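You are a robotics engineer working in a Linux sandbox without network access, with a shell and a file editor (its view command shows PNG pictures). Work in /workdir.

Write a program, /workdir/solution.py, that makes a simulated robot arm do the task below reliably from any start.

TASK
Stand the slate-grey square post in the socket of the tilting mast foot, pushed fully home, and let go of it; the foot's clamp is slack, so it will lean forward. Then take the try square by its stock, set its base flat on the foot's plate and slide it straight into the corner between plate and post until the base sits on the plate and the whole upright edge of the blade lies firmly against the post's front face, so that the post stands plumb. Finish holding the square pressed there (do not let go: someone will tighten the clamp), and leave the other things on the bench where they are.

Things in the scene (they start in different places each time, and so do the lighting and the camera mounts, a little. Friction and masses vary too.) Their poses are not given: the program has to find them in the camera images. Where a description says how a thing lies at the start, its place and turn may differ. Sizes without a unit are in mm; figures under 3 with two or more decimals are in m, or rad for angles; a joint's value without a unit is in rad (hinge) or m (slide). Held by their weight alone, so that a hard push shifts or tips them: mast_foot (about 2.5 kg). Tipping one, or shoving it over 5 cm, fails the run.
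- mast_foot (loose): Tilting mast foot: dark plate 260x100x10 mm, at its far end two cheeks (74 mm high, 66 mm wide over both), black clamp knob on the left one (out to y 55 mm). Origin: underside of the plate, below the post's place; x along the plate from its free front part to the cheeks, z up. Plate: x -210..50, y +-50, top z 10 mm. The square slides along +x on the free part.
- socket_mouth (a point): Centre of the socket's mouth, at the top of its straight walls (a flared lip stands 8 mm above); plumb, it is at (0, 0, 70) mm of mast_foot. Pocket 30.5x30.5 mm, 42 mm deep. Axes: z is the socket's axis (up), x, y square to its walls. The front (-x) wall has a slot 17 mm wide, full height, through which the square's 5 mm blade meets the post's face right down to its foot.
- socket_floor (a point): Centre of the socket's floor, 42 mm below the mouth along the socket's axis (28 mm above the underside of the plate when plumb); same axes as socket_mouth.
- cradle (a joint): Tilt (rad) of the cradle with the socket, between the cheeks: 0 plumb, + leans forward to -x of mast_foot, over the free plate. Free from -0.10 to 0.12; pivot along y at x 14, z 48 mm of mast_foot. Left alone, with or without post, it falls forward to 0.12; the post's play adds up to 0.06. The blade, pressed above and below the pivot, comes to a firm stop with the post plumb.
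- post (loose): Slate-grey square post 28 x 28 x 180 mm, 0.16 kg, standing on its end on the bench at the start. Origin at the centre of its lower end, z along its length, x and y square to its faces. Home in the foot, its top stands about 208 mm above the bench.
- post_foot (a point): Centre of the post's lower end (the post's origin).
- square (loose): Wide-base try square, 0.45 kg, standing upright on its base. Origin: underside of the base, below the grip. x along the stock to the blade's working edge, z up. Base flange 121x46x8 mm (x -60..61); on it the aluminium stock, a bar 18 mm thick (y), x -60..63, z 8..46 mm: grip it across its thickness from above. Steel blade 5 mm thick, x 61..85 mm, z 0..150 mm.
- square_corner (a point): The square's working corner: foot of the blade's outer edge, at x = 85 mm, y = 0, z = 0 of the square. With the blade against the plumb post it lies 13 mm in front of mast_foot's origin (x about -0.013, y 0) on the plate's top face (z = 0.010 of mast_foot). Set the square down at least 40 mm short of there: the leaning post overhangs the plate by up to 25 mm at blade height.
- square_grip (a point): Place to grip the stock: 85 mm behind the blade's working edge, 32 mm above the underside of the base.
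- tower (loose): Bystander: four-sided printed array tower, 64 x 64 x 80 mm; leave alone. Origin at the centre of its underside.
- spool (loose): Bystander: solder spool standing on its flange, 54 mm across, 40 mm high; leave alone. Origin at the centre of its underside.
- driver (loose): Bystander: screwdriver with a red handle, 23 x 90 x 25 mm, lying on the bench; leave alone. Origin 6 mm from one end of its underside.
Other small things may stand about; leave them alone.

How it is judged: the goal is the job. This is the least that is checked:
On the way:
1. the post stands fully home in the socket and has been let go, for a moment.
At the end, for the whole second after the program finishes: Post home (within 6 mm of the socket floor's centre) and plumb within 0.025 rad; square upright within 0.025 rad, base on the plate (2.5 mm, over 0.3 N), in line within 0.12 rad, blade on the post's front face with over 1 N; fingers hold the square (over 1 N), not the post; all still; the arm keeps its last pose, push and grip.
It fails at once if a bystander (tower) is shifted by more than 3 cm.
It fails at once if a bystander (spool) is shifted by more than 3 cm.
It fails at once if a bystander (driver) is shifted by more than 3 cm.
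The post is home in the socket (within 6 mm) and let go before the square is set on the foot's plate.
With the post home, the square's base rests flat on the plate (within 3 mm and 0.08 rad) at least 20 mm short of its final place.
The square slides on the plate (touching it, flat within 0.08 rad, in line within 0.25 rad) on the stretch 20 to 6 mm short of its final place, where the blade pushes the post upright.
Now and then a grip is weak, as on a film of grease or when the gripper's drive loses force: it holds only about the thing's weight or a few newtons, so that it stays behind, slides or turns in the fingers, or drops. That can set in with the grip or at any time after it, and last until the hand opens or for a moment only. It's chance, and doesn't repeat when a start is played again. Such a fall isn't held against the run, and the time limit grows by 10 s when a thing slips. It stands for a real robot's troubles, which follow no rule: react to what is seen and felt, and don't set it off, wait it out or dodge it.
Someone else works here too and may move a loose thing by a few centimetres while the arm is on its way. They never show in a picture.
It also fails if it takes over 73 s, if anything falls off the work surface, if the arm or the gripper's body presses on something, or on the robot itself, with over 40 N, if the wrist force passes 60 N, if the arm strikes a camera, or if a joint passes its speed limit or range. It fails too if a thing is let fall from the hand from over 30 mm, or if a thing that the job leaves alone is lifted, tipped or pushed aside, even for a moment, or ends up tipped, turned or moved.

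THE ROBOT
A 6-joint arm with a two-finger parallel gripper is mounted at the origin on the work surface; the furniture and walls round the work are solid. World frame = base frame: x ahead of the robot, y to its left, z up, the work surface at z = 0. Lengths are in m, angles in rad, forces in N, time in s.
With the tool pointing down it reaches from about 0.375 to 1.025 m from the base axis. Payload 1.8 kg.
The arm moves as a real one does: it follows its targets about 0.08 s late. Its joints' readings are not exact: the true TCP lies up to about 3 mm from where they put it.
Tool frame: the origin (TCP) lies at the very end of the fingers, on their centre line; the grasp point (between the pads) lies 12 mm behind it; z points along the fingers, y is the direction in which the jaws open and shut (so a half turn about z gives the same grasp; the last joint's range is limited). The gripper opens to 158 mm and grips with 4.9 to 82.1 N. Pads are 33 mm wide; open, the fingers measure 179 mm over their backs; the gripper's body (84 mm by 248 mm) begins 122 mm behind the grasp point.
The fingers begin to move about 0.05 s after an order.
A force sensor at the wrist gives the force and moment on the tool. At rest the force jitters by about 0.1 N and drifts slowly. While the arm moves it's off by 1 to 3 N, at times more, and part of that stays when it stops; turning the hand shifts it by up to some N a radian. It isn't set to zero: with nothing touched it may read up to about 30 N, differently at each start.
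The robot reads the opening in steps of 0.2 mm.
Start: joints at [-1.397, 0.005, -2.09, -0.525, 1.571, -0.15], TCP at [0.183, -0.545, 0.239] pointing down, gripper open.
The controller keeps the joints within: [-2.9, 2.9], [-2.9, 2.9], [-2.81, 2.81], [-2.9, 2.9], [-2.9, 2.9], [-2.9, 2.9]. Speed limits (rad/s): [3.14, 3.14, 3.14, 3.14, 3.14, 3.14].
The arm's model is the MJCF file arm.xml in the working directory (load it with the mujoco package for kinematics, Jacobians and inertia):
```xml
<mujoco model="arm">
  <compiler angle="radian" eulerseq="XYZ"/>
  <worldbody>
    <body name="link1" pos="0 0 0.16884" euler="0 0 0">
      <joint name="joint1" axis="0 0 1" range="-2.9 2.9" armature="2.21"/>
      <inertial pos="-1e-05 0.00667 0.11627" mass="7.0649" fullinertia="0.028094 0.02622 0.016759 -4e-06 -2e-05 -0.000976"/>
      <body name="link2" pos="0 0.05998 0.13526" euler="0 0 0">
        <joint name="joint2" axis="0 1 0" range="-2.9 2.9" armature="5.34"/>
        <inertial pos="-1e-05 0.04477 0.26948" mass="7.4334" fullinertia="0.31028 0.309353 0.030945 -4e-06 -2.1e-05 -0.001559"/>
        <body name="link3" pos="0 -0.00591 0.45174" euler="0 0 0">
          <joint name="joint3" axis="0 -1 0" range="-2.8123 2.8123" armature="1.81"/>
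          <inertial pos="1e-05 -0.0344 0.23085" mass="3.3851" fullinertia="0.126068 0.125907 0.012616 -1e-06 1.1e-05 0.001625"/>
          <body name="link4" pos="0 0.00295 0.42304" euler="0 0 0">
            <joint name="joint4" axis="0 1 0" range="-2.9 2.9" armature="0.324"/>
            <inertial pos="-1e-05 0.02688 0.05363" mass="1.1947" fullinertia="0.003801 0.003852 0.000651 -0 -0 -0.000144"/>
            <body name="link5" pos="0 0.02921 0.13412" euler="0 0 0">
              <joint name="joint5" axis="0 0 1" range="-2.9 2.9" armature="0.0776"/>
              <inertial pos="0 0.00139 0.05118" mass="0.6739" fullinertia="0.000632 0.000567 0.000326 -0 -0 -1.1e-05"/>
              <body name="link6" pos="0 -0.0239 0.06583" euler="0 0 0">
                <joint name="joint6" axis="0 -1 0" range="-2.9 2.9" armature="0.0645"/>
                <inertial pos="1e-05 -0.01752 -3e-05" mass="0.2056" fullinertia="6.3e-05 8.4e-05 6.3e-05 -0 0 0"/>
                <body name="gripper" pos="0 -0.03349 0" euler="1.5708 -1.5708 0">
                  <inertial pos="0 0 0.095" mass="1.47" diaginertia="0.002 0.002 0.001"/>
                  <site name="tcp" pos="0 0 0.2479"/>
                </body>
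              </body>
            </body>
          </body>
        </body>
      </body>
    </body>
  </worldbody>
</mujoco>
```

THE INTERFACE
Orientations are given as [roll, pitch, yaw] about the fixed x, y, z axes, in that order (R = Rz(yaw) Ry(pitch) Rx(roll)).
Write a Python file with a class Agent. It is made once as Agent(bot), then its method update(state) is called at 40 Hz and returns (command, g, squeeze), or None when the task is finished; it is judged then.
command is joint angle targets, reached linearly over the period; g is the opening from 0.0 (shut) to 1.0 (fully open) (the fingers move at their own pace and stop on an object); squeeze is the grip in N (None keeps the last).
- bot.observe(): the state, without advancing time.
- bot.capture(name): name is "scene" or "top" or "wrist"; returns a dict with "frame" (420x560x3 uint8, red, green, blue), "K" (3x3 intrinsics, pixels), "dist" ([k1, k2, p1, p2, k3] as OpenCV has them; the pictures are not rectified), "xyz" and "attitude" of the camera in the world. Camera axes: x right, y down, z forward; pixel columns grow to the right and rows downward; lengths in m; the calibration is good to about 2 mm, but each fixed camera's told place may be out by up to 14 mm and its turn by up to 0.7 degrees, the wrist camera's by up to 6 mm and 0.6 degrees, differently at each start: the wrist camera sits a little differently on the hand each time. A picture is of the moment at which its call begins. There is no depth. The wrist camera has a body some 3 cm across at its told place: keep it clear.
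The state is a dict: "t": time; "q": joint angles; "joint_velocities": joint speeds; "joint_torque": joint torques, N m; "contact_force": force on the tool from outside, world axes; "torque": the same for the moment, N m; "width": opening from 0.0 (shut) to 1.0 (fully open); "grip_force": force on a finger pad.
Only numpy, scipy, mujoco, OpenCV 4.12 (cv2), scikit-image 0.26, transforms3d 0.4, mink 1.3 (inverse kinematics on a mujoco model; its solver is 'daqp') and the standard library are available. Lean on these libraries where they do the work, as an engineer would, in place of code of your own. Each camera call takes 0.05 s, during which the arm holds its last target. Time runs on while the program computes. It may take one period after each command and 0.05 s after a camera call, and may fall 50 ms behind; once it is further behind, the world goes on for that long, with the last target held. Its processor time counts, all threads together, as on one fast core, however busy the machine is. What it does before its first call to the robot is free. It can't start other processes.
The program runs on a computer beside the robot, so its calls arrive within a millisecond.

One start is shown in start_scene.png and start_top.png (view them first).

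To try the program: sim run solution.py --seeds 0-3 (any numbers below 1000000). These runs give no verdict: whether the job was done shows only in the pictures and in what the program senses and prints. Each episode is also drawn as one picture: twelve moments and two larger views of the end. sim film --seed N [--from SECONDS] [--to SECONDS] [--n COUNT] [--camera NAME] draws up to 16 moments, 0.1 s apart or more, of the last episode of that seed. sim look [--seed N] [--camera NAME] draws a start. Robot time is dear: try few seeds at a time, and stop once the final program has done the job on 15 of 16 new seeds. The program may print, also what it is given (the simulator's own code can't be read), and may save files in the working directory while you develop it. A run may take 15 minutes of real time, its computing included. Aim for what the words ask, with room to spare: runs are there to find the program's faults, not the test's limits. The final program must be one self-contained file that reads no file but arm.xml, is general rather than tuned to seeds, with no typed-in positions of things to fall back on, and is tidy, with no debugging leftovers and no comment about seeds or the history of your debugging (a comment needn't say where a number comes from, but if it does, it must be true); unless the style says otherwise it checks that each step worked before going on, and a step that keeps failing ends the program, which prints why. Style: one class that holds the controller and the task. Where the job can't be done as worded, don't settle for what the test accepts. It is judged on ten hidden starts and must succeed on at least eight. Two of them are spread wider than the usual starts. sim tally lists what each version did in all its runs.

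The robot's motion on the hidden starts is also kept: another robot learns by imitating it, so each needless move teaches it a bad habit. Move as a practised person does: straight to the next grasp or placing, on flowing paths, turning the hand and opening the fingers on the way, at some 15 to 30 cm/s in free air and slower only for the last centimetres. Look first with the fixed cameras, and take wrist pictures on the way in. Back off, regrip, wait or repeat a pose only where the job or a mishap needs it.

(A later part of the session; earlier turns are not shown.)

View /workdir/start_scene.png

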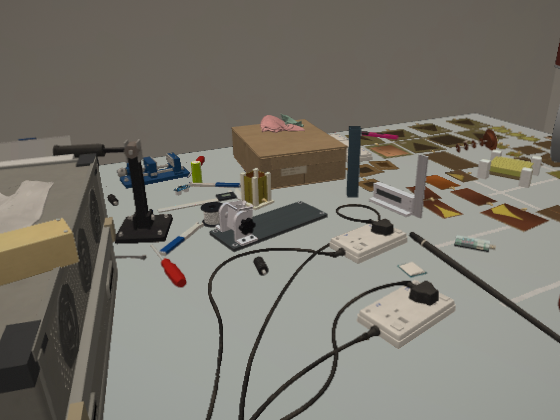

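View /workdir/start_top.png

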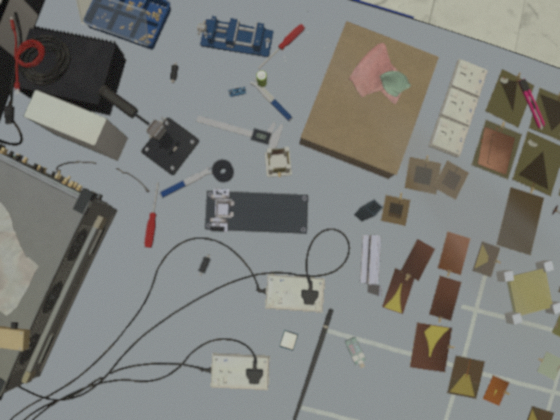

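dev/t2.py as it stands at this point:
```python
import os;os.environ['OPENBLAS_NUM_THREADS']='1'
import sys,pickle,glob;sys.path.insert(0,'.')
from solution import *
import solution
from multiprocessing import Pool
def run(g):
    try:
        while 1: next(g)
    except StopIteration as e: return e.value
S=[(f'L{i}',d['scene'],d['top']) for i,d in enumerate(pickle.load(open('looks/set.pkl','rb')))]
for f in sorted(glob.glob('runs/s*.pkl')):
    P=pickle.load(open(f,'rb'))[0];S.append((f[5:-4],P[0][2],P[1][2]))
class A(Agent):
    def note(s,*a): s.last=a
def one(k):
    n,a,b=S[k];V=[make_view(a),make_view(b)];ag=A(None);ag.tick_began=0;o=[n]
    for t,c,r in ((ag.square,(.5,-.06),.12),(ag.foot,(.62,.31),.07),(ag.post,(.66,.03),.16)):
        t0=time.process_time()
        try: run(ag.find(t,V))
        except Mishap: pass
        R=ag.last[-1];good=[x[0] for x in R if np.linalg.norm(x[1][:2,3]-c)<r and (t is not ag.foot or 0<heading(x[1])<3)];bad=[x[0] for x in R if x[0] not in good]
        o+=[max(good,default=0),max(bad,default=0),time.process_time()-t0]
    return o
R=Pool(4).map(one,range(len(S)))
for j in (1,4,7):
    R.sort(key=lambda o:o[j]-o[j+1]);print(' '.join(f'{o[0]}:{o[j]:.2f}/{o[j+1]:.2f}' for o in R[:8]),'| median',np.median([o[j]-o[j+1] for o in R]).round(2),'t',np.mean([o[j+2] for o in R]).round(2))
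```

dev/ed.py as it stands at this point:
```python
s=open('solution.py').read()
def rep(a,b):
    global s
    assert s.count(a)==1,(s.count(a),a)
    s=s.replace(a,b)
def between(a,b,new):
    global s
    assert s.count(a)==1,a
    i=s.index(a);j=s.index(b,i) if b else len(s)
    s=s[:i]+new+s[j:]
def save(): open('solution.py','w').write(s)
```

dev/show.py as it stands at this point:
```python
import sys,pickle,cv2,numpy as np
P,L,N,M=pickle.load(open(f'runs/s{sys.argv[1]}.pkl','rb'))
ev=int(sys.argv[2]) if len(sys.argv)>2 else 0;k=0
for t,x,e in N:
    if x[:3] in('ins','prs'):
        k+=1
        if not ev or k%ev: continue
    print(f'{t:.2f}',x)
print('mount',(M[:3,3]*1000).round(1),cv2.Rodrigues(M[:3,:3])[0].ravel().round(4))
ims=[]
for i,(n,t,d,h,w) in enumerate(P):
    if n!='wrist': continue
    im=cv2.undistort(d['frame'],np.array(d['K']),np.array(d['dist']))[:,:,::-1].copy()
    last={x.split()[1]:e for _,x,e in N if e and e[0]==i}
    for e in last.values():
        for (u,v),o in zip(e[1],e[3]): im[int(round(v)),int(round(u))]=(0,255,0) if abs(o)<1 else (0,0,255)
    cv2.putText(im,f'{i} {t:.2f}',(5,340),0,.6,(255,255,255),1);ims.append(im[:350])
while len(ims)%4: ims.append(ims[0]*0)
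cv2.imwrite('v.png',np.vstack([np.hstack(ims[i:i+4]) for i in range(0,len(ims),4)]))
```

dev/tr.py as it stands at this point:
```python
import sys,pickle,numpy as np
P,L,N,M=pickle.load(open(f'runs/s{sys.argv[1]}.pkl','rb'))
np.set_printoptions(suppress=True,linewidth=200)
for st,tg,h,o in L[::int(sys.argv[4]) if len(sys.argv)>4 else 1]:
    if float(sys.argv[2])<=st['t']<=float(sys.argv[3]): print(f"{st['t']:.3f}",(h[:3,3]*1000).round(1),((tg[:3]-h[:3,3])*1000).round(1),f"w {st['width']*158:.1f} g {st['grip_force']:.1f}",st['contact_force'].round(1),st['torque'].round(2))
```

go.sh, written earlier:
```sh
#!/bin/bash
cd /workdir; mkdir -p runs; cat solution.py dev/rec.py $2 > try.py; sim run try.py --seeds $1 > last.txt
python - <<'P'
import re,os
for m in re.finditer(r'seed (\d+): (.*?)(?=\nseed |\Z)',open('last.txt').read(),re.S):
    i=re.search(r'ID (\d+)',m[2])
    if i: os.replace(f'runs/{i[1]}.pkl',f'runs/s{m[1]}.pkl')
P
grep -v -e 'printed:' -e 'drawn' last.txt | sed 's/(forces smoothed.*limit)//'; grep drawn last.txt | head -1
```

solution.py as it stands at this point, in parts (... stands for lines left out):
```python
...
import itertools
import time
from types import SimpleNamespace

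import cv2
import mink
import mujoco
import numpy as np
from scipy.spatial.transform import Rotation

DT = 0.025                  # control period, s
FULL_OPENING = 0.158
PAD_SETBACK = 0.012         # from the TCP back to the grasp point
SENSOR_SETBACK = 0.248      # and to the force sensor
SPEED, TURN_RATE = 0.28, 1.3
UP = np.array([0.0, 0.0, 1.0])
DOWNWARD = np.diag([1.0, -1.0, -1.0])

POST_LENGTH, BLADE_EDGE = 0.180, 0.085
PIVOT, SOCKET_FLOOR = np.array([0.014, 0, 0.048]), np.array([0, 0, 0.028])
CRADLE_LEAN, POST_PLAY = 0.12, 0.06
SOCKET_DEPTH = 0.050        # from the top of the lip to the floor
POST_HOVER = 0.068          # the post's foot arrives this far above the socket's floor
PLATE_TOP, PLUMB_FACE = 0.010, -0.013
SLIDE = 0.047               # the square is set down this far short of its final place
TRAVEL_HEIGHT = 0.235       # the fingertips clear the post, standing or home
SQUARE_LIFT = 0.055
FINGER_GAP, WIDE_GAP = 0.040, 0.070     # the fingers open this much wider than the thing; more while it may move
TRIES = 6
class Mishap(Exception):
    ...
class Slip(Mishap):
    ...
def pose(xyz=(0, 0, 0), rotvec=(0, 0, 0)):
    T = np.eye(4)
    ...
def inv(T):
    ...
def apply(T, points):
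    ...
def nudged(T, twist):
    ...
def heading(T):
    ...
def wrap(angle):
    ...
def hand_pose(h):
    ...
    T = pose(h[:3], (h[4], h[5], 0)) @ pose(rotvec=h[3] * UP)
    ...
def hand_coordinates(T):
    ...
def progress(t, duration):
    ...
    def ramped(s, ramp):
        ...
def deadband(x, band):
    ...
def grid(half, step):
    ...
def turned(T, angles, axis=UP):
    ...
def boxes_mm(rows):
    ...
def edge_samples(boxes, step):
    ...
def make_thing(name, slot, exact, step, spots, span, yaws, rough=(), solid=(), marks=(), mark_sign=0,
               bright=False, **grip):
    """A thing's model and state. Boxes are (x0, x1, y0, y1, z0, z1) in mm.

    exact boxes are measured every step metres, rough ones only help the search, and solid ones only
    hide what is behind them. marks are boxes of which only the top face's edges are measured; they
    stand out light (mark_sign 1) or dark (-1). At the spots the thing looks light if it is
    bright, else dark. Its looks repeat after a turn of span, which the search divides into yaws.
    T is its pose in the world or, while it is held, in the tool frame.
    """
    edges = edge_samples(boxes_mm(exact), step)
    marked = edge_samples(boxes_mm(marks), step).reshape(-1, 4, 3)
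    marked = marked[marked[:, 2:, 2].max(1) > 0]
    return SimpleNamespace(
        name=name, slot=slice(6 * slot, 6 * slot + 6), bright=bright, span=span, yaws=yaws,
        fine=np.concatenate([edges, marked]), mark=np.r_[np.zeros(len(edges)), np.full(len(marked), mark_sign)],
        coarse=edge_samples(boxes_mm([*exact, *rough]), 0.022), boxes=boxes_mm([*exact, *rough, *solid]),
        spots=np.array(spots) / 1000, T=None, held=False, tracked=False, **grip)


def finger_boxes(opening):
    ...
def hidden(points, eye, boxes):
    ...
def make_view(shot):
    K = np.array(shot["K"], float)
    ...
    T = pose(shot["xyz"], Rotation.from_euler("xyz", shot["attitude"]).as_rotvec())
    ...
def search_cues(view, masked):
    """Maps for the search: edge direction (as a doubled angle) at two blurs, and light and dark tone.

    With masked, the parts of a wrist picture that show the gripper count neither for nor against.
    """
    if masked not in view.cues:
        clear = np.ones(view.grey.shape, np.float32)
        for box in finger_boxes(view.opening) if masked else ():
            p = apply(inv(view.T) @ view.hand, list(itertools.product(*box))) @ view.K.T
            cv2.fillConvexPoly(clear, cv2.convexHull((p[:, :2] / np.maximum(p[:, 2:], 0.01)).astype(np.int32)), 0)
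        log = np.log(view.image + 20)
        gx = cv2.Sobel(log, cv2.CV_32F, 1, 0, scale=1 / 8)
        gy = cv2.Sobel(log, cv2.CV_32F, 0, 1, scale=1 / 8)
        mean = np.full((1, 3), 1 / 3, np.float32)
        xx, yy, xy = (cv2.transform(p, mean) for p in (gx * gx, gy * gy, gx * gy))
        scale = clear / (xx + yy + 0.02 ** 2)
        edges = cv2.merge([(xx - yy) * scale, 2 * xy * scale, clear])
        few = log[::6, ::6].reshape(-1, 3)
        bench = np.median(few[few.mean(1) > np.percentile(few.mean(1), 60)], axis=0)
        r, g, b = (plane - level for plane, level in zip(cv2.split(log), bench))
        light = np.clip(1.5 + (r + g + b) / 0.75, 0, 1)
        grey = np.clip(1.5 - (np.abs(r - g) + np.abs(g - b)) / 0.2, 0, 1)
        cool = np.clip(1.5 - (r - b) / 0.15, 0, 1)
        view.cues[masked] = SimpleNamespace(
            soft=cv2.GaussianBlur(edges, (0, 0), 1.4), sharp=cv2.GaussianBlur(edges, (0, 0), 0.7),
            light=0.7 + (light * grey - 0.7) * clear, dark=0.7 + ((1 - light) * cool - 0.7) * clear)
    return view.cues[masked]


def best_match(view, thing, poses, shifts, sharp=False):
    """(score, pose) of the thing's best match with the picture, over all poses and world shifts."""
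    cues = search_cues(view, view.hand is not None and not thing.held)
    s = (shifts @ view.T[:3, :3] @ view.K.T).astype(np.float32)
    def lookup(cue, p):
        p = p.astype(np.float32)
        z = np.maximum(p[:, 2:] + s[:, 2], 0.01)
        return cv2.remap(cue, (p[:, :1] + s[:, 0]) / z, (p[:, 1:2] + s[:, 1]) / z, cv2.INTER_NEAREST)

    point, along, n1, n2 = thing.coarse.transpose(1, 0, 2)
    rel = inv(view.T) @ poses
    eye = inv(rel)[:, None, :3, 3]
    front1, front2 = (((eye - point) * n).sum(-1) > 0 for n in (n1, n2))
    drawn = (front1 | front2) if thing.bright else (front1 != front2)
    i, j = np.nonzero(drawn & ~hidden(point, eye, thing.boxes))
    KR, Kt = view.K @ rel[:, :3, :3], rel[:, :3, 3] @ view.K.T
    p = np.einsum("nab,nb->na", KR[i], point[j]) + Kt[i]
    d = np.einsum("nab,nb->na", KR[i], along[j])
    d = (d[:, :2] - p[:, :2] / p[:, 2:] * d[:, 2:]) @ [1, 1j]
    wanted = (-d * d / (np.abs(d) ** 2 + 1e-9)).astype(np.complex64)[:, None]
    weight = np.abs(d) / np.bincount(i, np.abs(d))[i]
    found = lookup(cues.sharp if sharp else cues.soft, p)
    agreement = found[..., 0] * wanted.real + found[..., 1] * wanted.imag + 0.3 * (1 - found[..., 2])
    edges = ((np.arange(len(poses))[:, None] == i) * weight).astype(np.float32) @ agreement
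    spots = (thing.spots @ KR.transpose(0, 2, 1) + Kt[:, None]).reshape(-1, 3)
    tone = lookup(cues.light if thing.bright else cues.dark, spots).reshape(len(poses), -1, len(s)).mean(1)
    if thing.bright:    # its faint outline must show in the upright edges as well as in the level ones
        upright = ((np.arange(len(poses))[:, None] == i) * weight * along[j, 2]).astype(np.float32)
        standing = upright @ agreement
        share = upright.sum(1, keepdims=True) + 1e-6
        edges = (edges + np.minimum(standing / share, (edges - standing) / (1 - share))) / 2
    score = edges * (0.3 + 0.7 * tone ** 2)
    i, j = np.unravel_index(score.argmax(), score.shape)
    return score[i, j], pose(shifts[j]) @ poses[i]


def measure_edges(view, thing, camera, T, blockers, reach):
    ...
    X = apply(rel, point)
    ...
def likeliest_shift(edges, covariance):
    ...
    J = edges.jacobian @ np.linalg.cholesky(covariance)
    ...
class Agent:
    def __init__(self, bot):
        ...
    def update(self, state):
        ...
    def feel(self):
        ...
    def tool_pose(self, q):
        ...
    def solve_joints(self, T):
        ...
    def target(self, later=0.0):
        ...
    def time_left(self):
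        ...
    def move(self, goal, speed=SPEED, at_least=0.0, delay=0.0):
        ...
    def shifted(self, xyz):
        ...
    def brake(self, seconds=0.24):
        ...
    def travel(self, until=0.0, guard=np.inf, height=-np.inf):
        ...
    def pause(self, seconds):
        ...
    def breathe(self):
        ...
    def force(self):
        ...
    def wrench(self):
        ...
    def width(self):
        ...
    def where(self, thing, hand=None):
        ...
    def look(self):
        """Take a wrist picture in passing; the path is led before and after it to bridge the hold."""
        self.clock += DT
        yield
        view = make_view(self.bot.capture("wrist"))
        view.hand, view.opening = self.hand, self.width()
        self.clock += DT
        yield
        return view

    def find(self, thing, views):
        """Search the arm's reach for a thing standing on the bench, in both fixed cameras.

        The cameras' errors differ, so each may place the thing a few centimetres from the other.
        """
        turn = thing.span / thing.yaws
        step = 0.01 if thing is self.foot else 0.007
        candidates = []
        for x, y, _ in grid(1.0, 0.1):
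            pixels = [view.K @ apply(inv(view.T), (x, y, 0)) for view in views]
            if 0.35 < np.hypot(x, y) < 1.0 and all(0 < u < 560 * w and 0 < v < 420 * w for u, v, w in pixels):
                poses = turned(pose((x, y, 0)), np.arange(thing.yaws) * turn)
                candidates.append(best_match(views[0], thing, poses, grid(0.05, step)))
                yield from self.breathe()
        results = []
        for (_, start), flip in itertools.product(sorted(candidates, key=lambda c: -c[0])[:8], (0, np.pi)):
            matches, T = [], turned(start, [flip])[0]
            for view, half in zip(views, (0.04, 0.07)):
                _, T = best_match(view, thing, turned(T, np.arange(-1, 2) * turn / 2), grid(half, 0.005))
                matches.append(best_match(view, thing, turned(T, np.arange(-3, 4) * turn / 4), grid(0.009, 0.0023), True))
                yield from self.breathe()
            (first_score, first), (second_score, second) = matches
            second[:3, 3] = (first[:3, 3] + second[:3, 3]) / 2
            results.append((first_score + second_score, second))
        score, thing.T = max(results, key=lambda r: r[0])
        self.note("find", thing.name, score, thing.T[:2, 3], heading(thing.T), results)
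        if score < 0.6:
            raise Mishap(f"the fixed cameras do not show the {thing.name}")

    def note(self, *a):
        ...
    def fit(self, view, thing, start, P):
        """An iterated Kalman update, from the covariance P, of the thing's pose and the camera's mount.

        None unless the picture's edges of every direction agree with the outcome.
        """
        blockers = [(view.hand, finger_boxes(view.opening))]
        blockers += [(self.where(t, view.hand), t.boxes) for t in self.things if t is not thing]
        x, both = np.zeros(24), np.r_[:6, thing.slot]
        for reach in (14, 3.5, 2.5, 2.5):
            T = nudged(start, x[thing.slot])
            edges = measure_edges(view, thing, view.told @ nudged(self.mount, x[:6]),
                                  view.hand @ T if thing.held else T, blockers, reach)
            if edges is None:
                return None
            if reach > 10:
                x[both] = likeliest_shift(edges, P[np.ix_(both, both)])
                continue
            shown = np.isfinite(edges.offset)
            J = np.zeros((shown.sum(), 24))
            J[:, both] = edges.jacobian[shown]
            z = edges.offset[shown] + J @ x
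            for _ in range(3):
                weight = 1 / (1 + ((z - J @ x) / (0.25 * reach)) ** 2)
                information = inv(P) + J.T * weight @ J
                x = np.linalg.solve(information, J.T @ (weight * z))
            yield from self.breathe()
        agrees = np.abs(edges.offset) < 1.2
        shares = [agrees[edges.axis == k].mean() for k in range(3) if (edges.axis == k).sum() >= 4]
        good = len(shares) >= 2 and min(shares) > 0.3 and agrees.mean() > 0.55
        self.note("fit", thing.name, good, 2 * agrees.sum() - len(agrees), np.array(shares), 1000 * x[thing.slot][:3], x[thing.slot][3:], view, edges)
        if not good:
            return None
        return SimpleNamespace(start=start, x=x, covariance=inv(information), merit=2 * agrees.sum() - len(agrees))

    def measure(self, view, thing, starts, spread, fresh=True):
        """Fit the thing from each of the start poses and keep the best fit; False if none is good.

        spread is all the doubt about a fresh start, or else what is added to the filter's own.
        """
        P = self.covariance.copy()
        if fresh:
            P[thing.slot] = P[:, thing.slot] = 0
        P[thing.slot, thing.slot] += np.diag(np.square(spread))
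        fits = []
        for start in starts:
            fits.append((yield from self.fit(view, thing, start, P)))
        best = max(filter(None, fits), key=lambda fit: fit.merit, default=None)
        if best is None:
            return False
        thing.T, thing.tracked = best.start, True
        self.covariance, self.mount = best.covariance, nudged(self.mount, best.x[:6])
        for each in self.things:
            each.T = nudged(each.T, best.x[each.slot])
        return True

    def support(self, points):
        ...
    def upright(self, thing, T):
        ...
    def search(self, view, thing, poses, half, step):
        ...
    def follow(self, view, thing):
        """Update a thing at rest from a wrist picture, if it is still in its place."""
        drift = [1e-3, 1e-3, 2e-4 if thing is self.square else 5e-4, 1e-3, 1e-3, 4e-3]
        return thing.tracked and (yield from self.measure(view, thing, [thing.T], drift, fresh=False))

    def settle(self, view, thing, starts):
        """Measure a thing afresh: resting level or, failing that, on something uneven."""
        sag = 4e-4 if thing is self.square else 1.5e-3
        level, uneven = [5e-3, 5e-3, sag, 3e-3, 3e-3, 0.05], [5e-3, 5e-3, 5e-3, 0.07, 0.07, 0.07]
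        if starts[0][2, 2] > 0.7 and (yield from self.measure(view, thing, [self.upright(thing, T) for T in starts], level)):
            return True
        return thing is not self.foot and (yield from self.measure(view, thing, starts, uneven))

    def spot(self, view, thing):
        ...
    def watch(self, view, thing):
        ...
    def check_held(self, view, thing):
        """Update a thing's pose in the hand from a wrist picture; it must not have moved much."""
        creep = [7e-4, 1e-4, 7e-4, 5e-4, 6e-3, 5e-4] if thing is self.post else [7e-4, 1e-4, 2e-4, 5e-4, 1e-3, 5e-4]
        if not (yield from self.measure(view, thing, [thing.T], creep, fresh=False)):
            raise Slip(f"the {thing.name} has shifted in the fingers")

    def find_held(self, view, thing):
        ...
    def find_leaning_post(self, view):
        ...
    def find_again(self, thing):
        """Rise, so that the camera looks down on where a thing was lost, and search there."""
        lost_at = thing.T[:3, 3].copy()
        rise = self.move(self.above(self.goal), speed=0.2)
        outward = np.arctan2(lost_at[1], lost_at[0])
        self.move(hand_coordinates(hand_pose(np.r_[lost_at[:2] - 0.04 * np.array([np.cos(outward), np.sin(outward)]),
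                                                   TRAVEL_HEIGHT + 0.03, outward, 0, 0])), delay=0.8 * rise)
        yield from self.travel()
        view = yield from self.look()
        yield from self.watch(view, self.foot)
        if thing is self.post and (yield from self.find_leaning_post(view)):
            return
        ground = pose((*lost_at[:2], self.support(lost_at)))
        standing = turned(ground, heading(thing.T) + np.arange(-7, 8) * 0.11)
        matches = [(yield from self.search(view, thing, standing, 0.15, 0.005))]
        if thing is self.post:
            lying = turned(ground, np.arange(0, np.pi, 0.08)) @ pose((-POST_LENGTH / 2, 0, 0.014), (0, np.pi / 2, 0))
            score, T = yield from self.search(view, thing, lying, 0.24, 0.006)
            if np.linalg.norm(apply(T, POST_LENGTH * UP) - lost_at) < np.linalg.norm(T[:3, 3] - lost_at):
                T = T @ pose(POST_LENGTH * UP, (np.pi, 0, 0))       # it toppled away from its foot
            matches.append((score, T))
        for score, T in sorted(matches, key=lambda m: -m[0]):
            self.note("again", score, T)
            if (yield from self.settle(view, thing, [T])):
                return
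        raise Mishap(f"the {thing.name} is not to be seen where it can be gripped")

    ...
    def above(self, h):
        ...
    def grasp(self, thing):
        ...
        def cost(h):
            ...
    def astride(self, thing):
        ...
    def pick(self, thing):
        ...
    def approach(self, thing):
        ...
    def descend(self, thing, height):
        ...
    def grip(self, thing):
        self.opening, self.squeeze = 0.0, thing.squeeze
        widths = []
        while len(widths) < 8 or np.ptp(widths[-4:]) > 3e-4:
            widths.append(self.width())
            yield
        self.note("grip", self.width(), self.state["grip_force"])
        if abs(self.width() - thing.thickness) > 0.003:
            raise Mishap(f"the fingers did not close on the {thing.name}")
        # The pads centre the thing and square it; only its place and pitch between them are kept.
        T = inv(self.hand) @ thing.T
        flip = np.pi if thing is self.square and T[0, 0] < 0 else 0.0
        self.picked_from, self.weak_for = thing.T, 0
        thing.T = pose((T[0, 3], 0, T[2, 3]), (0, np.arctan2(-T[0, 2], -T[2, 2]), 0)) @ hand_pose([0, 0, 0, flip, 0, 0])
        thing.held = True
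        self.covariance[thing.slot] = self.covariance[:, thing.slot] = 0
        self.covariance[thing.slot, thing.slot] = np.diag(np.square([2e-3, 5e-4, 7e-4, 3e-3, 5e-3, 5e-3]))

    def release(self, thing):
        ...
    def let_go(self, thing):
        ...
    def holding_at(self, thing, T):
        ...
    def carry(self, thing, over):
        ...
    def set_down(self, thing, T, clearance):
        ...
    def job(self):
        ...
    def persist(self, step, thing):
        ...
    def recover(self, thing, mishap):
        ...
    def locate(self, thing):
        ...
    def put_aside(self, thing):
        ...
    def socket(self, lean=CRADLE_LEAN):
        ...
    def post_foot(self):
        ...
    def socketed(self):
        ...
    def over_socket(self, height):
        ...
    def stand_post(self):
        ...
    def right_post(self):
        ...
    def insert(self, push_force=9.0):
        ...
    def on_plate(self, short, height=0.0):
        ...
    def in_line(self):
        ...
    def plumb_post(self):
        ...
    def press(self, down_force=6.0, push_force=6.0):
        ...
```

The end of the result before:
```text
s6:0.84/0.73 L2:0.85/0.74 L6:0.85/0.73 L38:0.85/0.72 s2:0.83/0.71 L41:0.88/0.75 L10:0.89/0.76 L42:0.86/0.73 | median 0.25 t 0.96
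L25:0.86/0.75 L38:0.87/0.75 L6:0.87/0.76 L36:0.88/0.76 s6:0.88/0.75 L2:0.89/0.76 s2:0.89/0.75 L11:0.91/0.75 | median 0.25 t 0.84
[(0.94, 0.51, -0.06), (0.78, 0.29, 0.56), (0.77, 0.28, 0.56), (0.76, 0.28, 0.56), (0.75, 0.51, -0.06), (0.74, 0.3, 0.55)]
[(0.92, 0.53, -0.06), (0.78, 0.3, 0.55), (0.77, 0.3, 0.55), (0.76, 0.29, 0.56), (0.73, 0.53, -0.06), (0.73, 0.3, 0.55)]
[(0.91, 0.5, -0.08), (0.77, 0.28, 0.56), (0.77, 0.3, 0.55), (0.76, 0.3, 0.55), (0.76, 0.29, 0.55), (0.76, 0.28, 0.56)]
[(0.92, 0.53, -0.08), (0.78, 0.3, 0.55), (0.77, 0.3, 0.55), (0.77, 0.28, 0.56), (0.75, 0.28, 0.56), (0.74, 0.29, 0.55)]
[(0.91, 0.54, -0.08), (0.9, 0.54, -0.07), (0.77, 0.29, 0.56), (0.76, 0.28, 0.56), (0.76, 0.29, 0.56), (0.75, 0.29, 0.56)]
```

```bash
cd /workdir; python - <<'E'
s=open('base.py').read()
s=s.replace('''        view.cues[masked] = Simple''','''        level = cv2.resize(np.uint8(view.grey), None, fx=1 / 8, fy=1 / 8, interpolation=cv2.INTER_NEAREST)
        level = cv2.resize(cv2.medianBlur(level, 9), view.grey.shape[::-1])
        lighter = np.clip(0.8 + 1.5 * np.log((view.grey + 20) / (level + 20.0)), 0, 1).astype(np.float32)
        view.cues[masked] = Simple''').replace("(light * grey - 0.7)","(np.minimum(light, lighter) * grey - 0.7)")
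open('solution.py','w').write(s)
E
python dev/t2.py | head -1;  cp solution.py v3.py
python - <<'E'
s=open('base.py').read()
s=s.replace('''            soft=cv2''','''            black=np.clip(-1.5 - cv2.erode(r + g + b, np.ones((5, 5))) / 1.0, 0, 1), soft=cv2''')
s=s.replace('''    edges = ((np.arange''','''    if thing.bright:
        agreement *= 1 - 0.6 * lookup(cues.black, p)
    edges = ((np.arange''')
open('solution.py','w').write(s)
E
python dev/t2.py | head -1
```

```text
L38:0.78/0.63 L25:0.75/0.58 L36:0.77/0.58 L16:0.79/0.57 L27:0.82/0.59 L15:0.79/0.56 s1:0.80/0.57 L6:0.82/0.58 | median 0.4 t 0.82
L16:0.71/0.57 L5:0.75/0.59 L21:0.76/0.59 L36:0.75/0.57 L31:0.77/0.59 s5:0.74/0.55 L38:0.76/0.56 L27:0.78/0.57 | median 0.35 t 1.2
```

```bash
cd /workdir; cp v3.py solution.py; rm v2.py v3.py base.py; cat > dev/e6.py <<'E'
import sys;sys.path.insert(0,'dev')
from ed import *
import ed
between("        score, thing.T = max(results","    def note(",'''        self.note("find", thing.name, max(r[0] for r in results), results)
        for score, T in sorted(results, key=lambda r: -r[0]):
            if score > 0.55 and all(np.linalg.norm((T - other)[:2, 3]) > 0.1 for other in thing.guesses):
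                thing.guesses.append(T)
        if not thing.guesses:
            raise Mishap(f"the fixed cameras do not show the {thing.name}")
        thing.T = thing.guesses.pop(0)

''')
rep("T=None, held=False,","T=None, guesses=[], held=False,")
rep("    T is its pose in the world or, while it is held, in the tool frame.\n","    T is its pose in the world or, while it is held, in the tool frame. guesses are other places\n    where the fixed cameras may have seen it, kept until the wrist camera has confirmed one.\n")
rep("thing.T, thing.tracked = best.start, True","thing.T, thing.tracked, thing.guesses = best.start, True, []")
rep('''        raise Mishap(f"the {thing.name} is not to be seen where it can be gripped")''','''        if not thing.guesses:
            raise Mishap(f"the {thing.name} is not to be seen where it can be gripped")
        thing.T = thing.guesses.pop(0)''')
rep('''        view.hand, view.opening = self.hand, self.width()
''','''        view.hand, view.opening = self.hand, self.width()
        soon = self.tool_pose(self.state["q"] + EXPOSURE * np.array(self.state["joint_velocities"]))
        view.smear = np.linalg.norm((soon - self.hand)[:3] @ (0.1, 0, 0, 1))
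''')
rep("DT = 0.025                  # control period, s\n","DT = 0.025                  # control period, s\nEXPOSURE = 0.012            # allowance for the smear in pictures taken on the move, s\n")
rep('''        P[thing.slot, thing.slot] += np.diag(np.square(spread))
''','''        smear = np.zeros(24)
        smear[thing.slot][:2] = 0.0 if thing.held else view.smear
        P += np.diag(smear ** 2)
        P[:6, :6] += np.diag(np.square([3e-4] * 3 + [5e-4] * 3))
        P[thing.slot, thing.slot] += np.diag(np.square(spread))
''')
rep("self.covariance, self.mount = best.covariance, nudged","self.covariance, self.mount = best.covariance + np.diag(smear ** 2), nudged")
rep("weight = 1 / (1 + ((z","weight = 0.6 / (1 + ((z")
rep('''        self.covariance[thing.slot, thing.slot] = np.diag(np.square([2e-3, 5e-4, 7e-4, 3e-3, 5e-3, 5e-3]))
''','''        doubt = [2e-3, 4e-4, 1e-3, 3e-3, 5e-3, 5e-3] if thing is self.post else [2e-3, 4e-4, 3e-4, 2e-3, 2e-3, 5e-3]
        self.covariance[thing.slot, thing.slot] = np.diag(np.square(doubt))
        self.covariance[:3, :3] += 0.0015 ** 2 * np.eye(3)      # the mount's estimate has taken in the arm's errors
''')
rep("[7e-4, 1e-4, 2e-4, 5e-4, 1e-3, 5e-4]","[7e-4, 1e-4, 1e-4, 3e-4, 5e-4, 5e-4]")
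rep("2e-4 if thing is self.square else 5e-4, 1e-3, 1e-3, 4e-3]","1e-4 if thing is self.square else 4e-4, 5e-4, 5e-4, 4e-3]")
rep("[5e-3, 5e-3, sag, 3e-3, 3e-3, 0.05]","[5e-3, 5e-3, sag, 2e-3, 2e-3, 0.05]")
save()
E
python dev/e6.py
cat > dev/drop_post.py <<'E'
_R=Agent
class Agent(_R):
    _n=0;_t0=None
    def update(s,st):
        r=super().update(st)
        if r is None: return r
        if s.post.held and s._t0 is None: s._t0=st['t']
        if s._t0 and s._t0+1.15<st['t']<s._t0+1.45: return r[0],0.036/.158,r[2]
        return r
E
dev/go.sh 9,11; dev/go.sh 13-14 dev/drop_post.py
```

```text
seed 9: ran (22.27 s)
  peaks : {'wrist_N': 10.78, 'joint_speed': 0.42}; upsets: ['post was moved 22 mm at 4.8 s']
    ID 1799215146899314857 t 20.975
seed 11: ran (20.72 s)
  peaks : {'wrist_N': 10.35, 'joint_speed': 0.35}
    ID 1799215146874555504 t 19.425
2 run
seed 9 drawn, picture: /workdir/pics/film_27_9.png
seed 13: ran (35.83 s)
  peaks : {'wrist_N': 10.1, 'joint_speed': 0.47}; upsets: ['post was moved 32 mm at 2.7 s']
    6.1 s: the grip on the post has gone weak
    ID 1799215174317898958 t 34.525
seed 14: ran (23.4 s)
  peaks : {'wrist_N': 9.82, 'joint_speed': 0.32}
    5.0 s: the grip on the post has gone weak
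    ID 1799215174040120341 t 22.1
2 run
seed 13 drawn, picture: /workdir/pics/film_29_13.png
```

```bash
cd /workdir; python dev/show.py 14 | head -30 | cut -c1-150; python dev/tr.py 14 4.6 8 4; python dev/show.py 13 | cut -c1-150 | head -75; sim film --seed 13 --from 5.5 --to 22 --n 16
```

View /workdir/v.png

```text
0.23 find post 1.845
1.30 find square 0.976
2.00 find foot 1.321
3.15 search post 0.760 [0.668 0.054 0.   ] -2.585
3.15 fit post True 125 [0.882 0.867 1.   ] [-0.116 -0.861 -0.522] [0.    0.    0.018]
3.65 fit post True 134 [0.933 0.733 0.961] [-0.088 -0.478  0.191] [0.    0.    0.014]
4.10 fit post True 126 [0.833 0.667 0.971] [-0.059 -0.254  0.096] [0.   0.   0.01]
4.85 grip 0.028 39.365
6.58 fit post True 140 [1.   1.   0.99] [ 0.296 -1.116  0.367] [ 0.    -0.     0.003]
7.10 grip 0.028 39.743
7.85 fit post True 64 [0.667 1.    1.   ] [ 0.062 -0.021 -0.113] [ 0.005 -0.     0.002]
8.80 fit post True 65 [0.708 1.    1.   ] [ 0.087  0.    -0.027] [ 0.001 -0.002  0.001]
8.82 search foot 0.613 [0.606 0.333 0.   ] 1.545
8.82 fit foot True 83 [0.962 1.   ] [-0.469  0.347  0.379] [ 0.  0. -0.]
9.15 fit post True 64 [0.708 1.    0.976] [ 0.093  0.001 -0.003] [ 0.    -0.001  0.   ]
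9.15 fit foot True 90 [0.983 1.   ] [-0.758  0.246  0.177] [0.    0.    0.001]
12.47 fit post True 85 [1.    0.864 0.841] [-0.647  0.22  -1.957] [0.005 0.014 0.007]
12.47 home [-0.643  0.365 -1.992]
14.00 search square 0.574 [ 0.489 -0.074  0.   ] -0.364
14.03 fit square True 273 [0.969 0.826 0.974] [ 0.149  0.045 -0.026] [-0.     0.     0.005]
14.03 fit square False 122 [0.922 0.615 0.173] [-1.63   0.025 -0.026] [ 0.    -0.     0.007]
15.20 fit square True 264 [0.988 0.889 1.   ] [ 1.04   1.515 -0.037] [-0.001  0.     0.001]
15.50 fit square True 253 [0.982 0.87  0.974] [ 0.107  0.125 -0.01 ] [-0.  0. -0.]
16.05 grip 0.018 59.889
16.62 fit square True 148 [0.949 0.929 1.   ] [-0.083 -0.027 -0.006] [-0.001  0.    -0.002]
16.62 fit foot True 23 [1. 1.] [ 2.895 -2.323  0.403] [0.    0.    0.004]
18.05 fit square True 54 [0.91  0.643 0.394] [0.052 0.013 0.023] [ 0. -0.  0.]
18.07 fit foot True 54 [1. 1.] [-3.906 -2.83  -0.402] [-0.     0.    -0.001]
18.40 fit square True 59 [0.926 0.643 0.394] [0.041 0.003 0.025] [ 0. -0.  0.]
18.40 fit foot True 44 [0.955 1.   ] [ 0.082 -0.579 -0.157] [ 0.     0.    -0.001]
4.650 [668.3  56.3  88.4] [-0.5 -0.4 -0.6] w 55.9 g 0.0 [ 2.7  2.1 -1.3] [-0.04  0.03 -0.02]
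4.750 [668.4  56.5  88.5] [-0.7 -0.6 -0.7] w 28.6 g 32.8 [0.8 3.3 3.4] [0.04 0.9  0.01]
4.850 [668.4  56.4  88.5] [-0.6 -0.6 -0.7] w 28.4 g 39.4 [ 3.   2.  -0.2] [ 0.02  0.01 -0.02]
4.950 [668.3  56.5  88.4] [-0.6 -0.7  1.1] w 28.0 g 27.8 [ 2.8  2.2 -0.3] [0.03 0.05 0.  ]
5.050 [668.3  56.5  88.5] [-0.5 -0.6  7.3] w 28.0 g 19.0 [ 3.9  2.5 -1.6] [ 0.06 -0.15 -0.01]
5.150 [664.4  56.   90.1] [ 3.4 -0.   9. ] w 28.0 g 18.9 [ 2.   1.4 -3.9] [-0.1   0.19 -0.02]
5.250 [665.8  56.5  95.8] [ 2.  -0.6  0.7] w 28.0 g 18.9 [ 2.8  2.4 -1. ] [0.02 0.05 0.01]
5.350 [665.6  55.8  95.2] [ 2.2  0.1 -1.2] w 28.0 g 18.9 [ 2.6  1.2 -3.4] [-0.08  0.08 -0.02]
5.450 [666.5  56.6  95.1] [ 1.3 -0.6 -3.2] w 28.0 g 18.9 [ 2.8  2.3 -1.7] [ 0.05 -0.04 -0.02]
5.550 [667.4  55.9  93.3] [ 0.4  0.1 -3.4] w 28.0 g 18.9 [ 3.1  1.3 -2.8] [-0.09  0.03 -0.03]
5.650 [668.   56.3  91.1] [-0.2 -0.4 -3.2] w 28.0 g 18.9 [ 2.7  2.5 -3.2] [ 0.02  0.05 -0.01]
5.750 [669.   55.9  89.3] [-1.2  0.  -3.4] w 28.0 g 18.9 [ 2.9  2.  -2.3] [-0.06  0.03 -0.03]
5.850 [670.2  56.   88.1] [-2.4 -0.  -3.7] w 28.0 g 18.9 [1.9 2.1 0.8] [-0.06  0.29 -0.04]
5.950 [670.3  55.9  86.5] [-2.5 -0.  -2.2] w 34.5 g 0.0 [ 2.7  2.  -1. ] [-0.   -0.   -0.02]
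6.050 [668.5  56.1  84.8] [-0.7 -0.2 -0.4] w 59.4 g 0.0 [ 2.5  1.8 -1.6] [-0.03  0.07 -0.02]
6.150 [668.6  56.1  85. ] [-0.8 -0.1 -0.6] w 54.9 g 0.0 [ 3.  2. -1.] [-0.02  0.01 -0.01]
6.250 [668.1  56.   84.6] [-0.3 -0.1 -0.2] w 38.7 g 0.0 [ 2.9  2.1 -1.2] [-0.04  0.06 -0.02]
6.350 [668.   56.1  84.6] [-0.2 -0.2 -0.2] w 36.3 g 0.0 [ 2.7  2.4 -0.8] [-0.02  0.04 -0.03]
6.450 [667.9  56.   84.5] [-0.1 -0.1 -0.1] w 54.9 g 0.0 [ 2.7  2.3 -1.2] [-0.02  0.05 -0.01]
6.600 [667.9  56.1  84.4] [ 0.1 -0.2  0.3] w 67.4 g 0.0 [ 2.5  2.  -1.2] [-0.03  0.04 -0.02]
6.700 [667.9  56.1  84.4] [ 1.5 -0.9  3. ] w 68.0 g 0.0 [ 2.9  2.3 -0.8] [-0.02  0.03 -0.01]
6.800 [667.6  56.1  84.3] [ 2.3 -1.1  4.1] w 68.0 g 0.0 [ 2.6  1.9 -1.5] [-0.06  0.06 -0.  ]
6.900 [667.5  55.9  84.4] [ 2.3 -1.   4. ] w 49.4 g 0.0 [ 2.4  2.2 -1.6] [-0.04  0.02 -0.02]
7.000 [668.1  55.1  85. ] [ 1.8 -0.1  3.4] w 28.0 g 39.7 [ 2.5  1.1 -2.2] [-0.26  0.01 -0.01]
7.100 [668.   55.2  85.4] [ 1.9 -0.2  2.9] w 28.0 g 39.7 [ 2.4  2.3 -2.9] [-0.    0.06 -0.01]
7.200 [669.  55.  87.] [ 0.8 -0.   3.3] w 28.0 g 39.7 [ 3.   2.1 -2.6] [ 0.02  0.01 -0.02]
7.300 [668.5  54.8  88.9] [1.3 0.2 9.3] w 28.0 g 39.7 [ 2.7  1.7 -3.5] [-0.03  0.03 -0.02]
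7.400 [667.8  54.7  96.7] [ 2.1  0.2 16.5] w 28.0 g 39.7 [ 2.7  1.6 -4.2] [-0.02  0.08 -0.01]
7.500 [668.9  54.8 113.3] [ 0.9  0.2 18.3] w 28.0 g 39.7 [ 2.2  1.6 -2.4] [-0.03  0.04 -0.02]
7.600 [670.2  54.7 133.3] [-0.3  0.2 15.7] w 28.0 g 39.7 [ 2.1  2.4 -2.7] [-0.03  0.03 -0.02]
7.700 [670.7  54.7 151.7] [-1.1  1.3 11.5] w 28.0 g 39.7 [ 3.3  1.7 -2.2] [-0.02  0.05 -0.04]
7.850 [670.   55.2 172.1] [-4.1 16.6  3.4] w 28.0 g 39.7 [ 1.1  0.5 -0.8] [-0.23  0.23 -0.02]
7.950 [667.1  65.5 177.3] [-6.6 28.9  0.8] w 28.0 g 39.7 [ 2.3 -1.5 -3.3] [-0.48  0.14 -0.04]
0.25 find post 1.830
1.32 find square 1.014
1.95 find foot 1.373
3.08 search post 0.959 [0.625 0.019 0.   ] 0.524
3.08 fit post True 144 [0.8 0.9 1. ] [0.72  0.94  0.414] [-0.     0.001  0.034]
3.55 fit post True 150 [0.867 0.967 0.99 ] [ 0.454  0.91  -0.315] [-0.     0.     0.027]
4.05 fit post True 162 [1. 1. 1.] [0.325 0.159 0.037] [-0.    -0.     0.004]
4.80 grip 0.028 39.954
5.58 fit post True 75 [0.923 1.    1.   ] [ 0.066 -0.041  0.336] [ 0.003 -0.002 -0.   ]
6.22 fit post False -40 [0.133 0.409 0.431] [ 9.024 -0.014 -3.987] [ 0.    -0.049  0.   ]
6.25 fit post False -66 [0.467 0.367 0.225] [-7.963 -0.444 -1.822] [ 0.002  0.049 -0.   ]
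6.25 fit post False -108 [0.467 0.433 0.   ] [-0.054 -0.023  2.157] [ 0.    -0.002  0.   ]
6.28 fit post False -24 [0.5   0.4   0.412] [ 8.883 -0.043  2.975] [-0.    -0.071  0.   ]
6.28 fit post False -46 [0.1   0.333 0.441] [-5.297 -0.252  8.994] [0.001 0.061 0.   ]
6.28 fit post False -89 [0.167 0.267 0.143] [-1.102 -0.042  4.451] [ 0.    -0.013  0.   ]
6.28 heldsearch [-0.  0.  0.  0.  1.  0.]
7.30 fit post False -138 [0.267 0.067 0.02 ] [-1.403 -7.592  0.196] [ 0.    -0.     0.006]
7.30 fit post False -126 [0.133 0.273 0.039] [-0.196  0.072 -1.251] [-0.037 -0.024  0.007]
7.33 search post 0.331 [0.608 0.186 0.01 ] -0.730
7.33 fit post False -104 [0.375 0.321 0.   ] [-0.66  -0.166  0.076] [-0.    -0.    -0.012]
7.33 fit post False -88 [0.471 0.571 0.   ] [ 0.71  -0.042 -4.972] [ 0.006 -0.029 -0.009]
9.35 search foot 0.746 [0.628 0.32  0.   ] 1.283
9.35 fit foot True 96 [0.957 1.   ] [ 0.099  0.585 -0.259] [0. 0. 0.]
9.35 fit post False -22 [0.409 0.409 0.4  ] [-0.793  0.831 -0.408] [-0.013 -0.043 -0.027]
9.38 fit post False -42 [0.227 0.227 0.393] [-0.068 -5.32   8.317] [ 0.013  0.015 -0.079]
9.38 fit post False -27 [0.455 0.091 0.461] [-2.154  0.765  2.381] [-0.027 -0.034  0.021]
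9.47 again 0.724 [[ 0.    -1.     0.018  0.583]
 [ 0.     0.018  1.     0.127]
 [-1.     0.     0.     0.024]
 [ 0.     0.     0.     1.   ]]
9.50 fit post True 90 [0.375 0.357 0.98 ] [-3.108  0.683 -2.158] [ 0.011 -0.047 -0.021]
10.65 fit post True 122 [0.533 1.    0.969] [-0.918 -0.269  2.169] [-0.004  0.003  0.013]
11.82 fit post True 110 [0.6   0.769 0.989] [ 0.907 -0.915  0.783] [-0.004  0.013 -0.006]
12.12 fit post True 106 [0.533 0.85  0.989] [ 0.038 -0.041  0.185] [-0.     0.003 -0.004]
12.70 grip 0.028 39.999
13.85 fit post True 60 [0.455 0.682 0.966] [ 3.914  0.016 -1.653] [-0.    -0.003 -0.   ]
13.85 fit post True 13 [0.364 0.955 0.492] [-3.371  0.003 -6.271] [0.    0.081 0.   ]
13.88 fit post True 61 [0.5   0.682 0.982] [5.647 0.021 4.89 ] [ 0.    -0.105 -0.   ]
13.88 fit post False 31 [0.045 0.591 0.961] [-2.718  0.01   4.432] [-0.    -0.001  0.   ]
13.88 fit post False 7 [0.045 0.    0.962] [-2.502  0.005  1.849] [-0.001  0.081  0.   ]
13.90 fit post False -19 [0.273 0.241 0.542] [-2.073  0.01   4.833] [-0.    -0.012  0.   ]
13.90 heldsearch [ 0.015  0.001 -0.     0.     1.    -0.002]
18.62 fit post True 136 [1.    0.682 1.   ] [-1.174  0.502 -1.124] [ 0.001 -0.    -0.012]
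20.30 grip 0.028 39.982
21.02 fit post True 65 [0.885 1.    0.895] [ 0.015 -0.011  0.287] [ 0.002 -0.001  0.001]
21.02 fit foot True 70 [0.961 0.957] [ 2.623 -1.109 -0.231] [-0.     0.     0.001]
21.73 fit post True 78 [0.923 1.    1.   ] [0.14  0.006 0.14 ] [0. 0. 0.]
21.73 fit foot True 90 [0.983 1.   ] [-1.105  0.432 -0.051] [-0.    -0.    -0.001]
22.07 fit post True 88 [1. 1. 1.] [0.068 0.003 0.164] [0. 0. 0.]
22.07 fit foot True 92 [1. 1.] [-0.271 -0.033  0.014] [ 0. -0.  0.]
25.27 fit post True 78 [0.818 0.909 0.829] [-0.528  1.036 -1.797] [ 0.006 -0.004  0.01 ]
25.27 home [-0.499  1.344 -1.825]
26.77 search square 0.631 [ 0.485 -0.061  0.   ] -0.276
26.80 fit square True 261 [0.925 0.864 1.   ] [ 0.314 -0.153 -0.001] [ 0.    -0.     0.001]
26.80 fit square False 100 [0.874 0.575 0.193] [-1.906  0.088 -0.001] [ 0.    -0.     0.004]
28.00 fit square True 256 [0.97 0.88 1.  ] [ 0.284  0.47  -0.009] [-0.     0.    -0.001]
28.27 fit square True 259 [0.994 0.913 1.   ] [0.059 0.067 0.016] [-0.     0.    -0.001]
28.85 grip 0.018 59.980
29.43 fit square True 156 [0.987 1.    1.   ] [-0.123 -0.008 -0.004] [0. 0. 0.]
29.43 fit foot True 32 [1. 1.] [ 2.019 -0.334  0.02 ] [-0.  0.  0.]
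30.57 fit square True 54 [0.91  0.643 0.394] [0.113 0.012 0.027] [ 0.    -0.     0.001]
30.57 fit foot True 47 [0.977 1.   ] [-2.227 -1.371 -0.167] [-0.  0. -0.]
30.93 fit square True 57 [0.924 0.643 0.394] [0.03  0.001 0.036] [ 0. -0.  0.]
30.93 fit foot True 48 [1. 1.] [ 0.02  -0.263 -0.118] [ 0.    -0.    -0.001]
mount [-2.1 -1.4  3.2] [-0.0044 -0.0049 -0.0038]
picture: /workdir/pics/part_0_13.png
```

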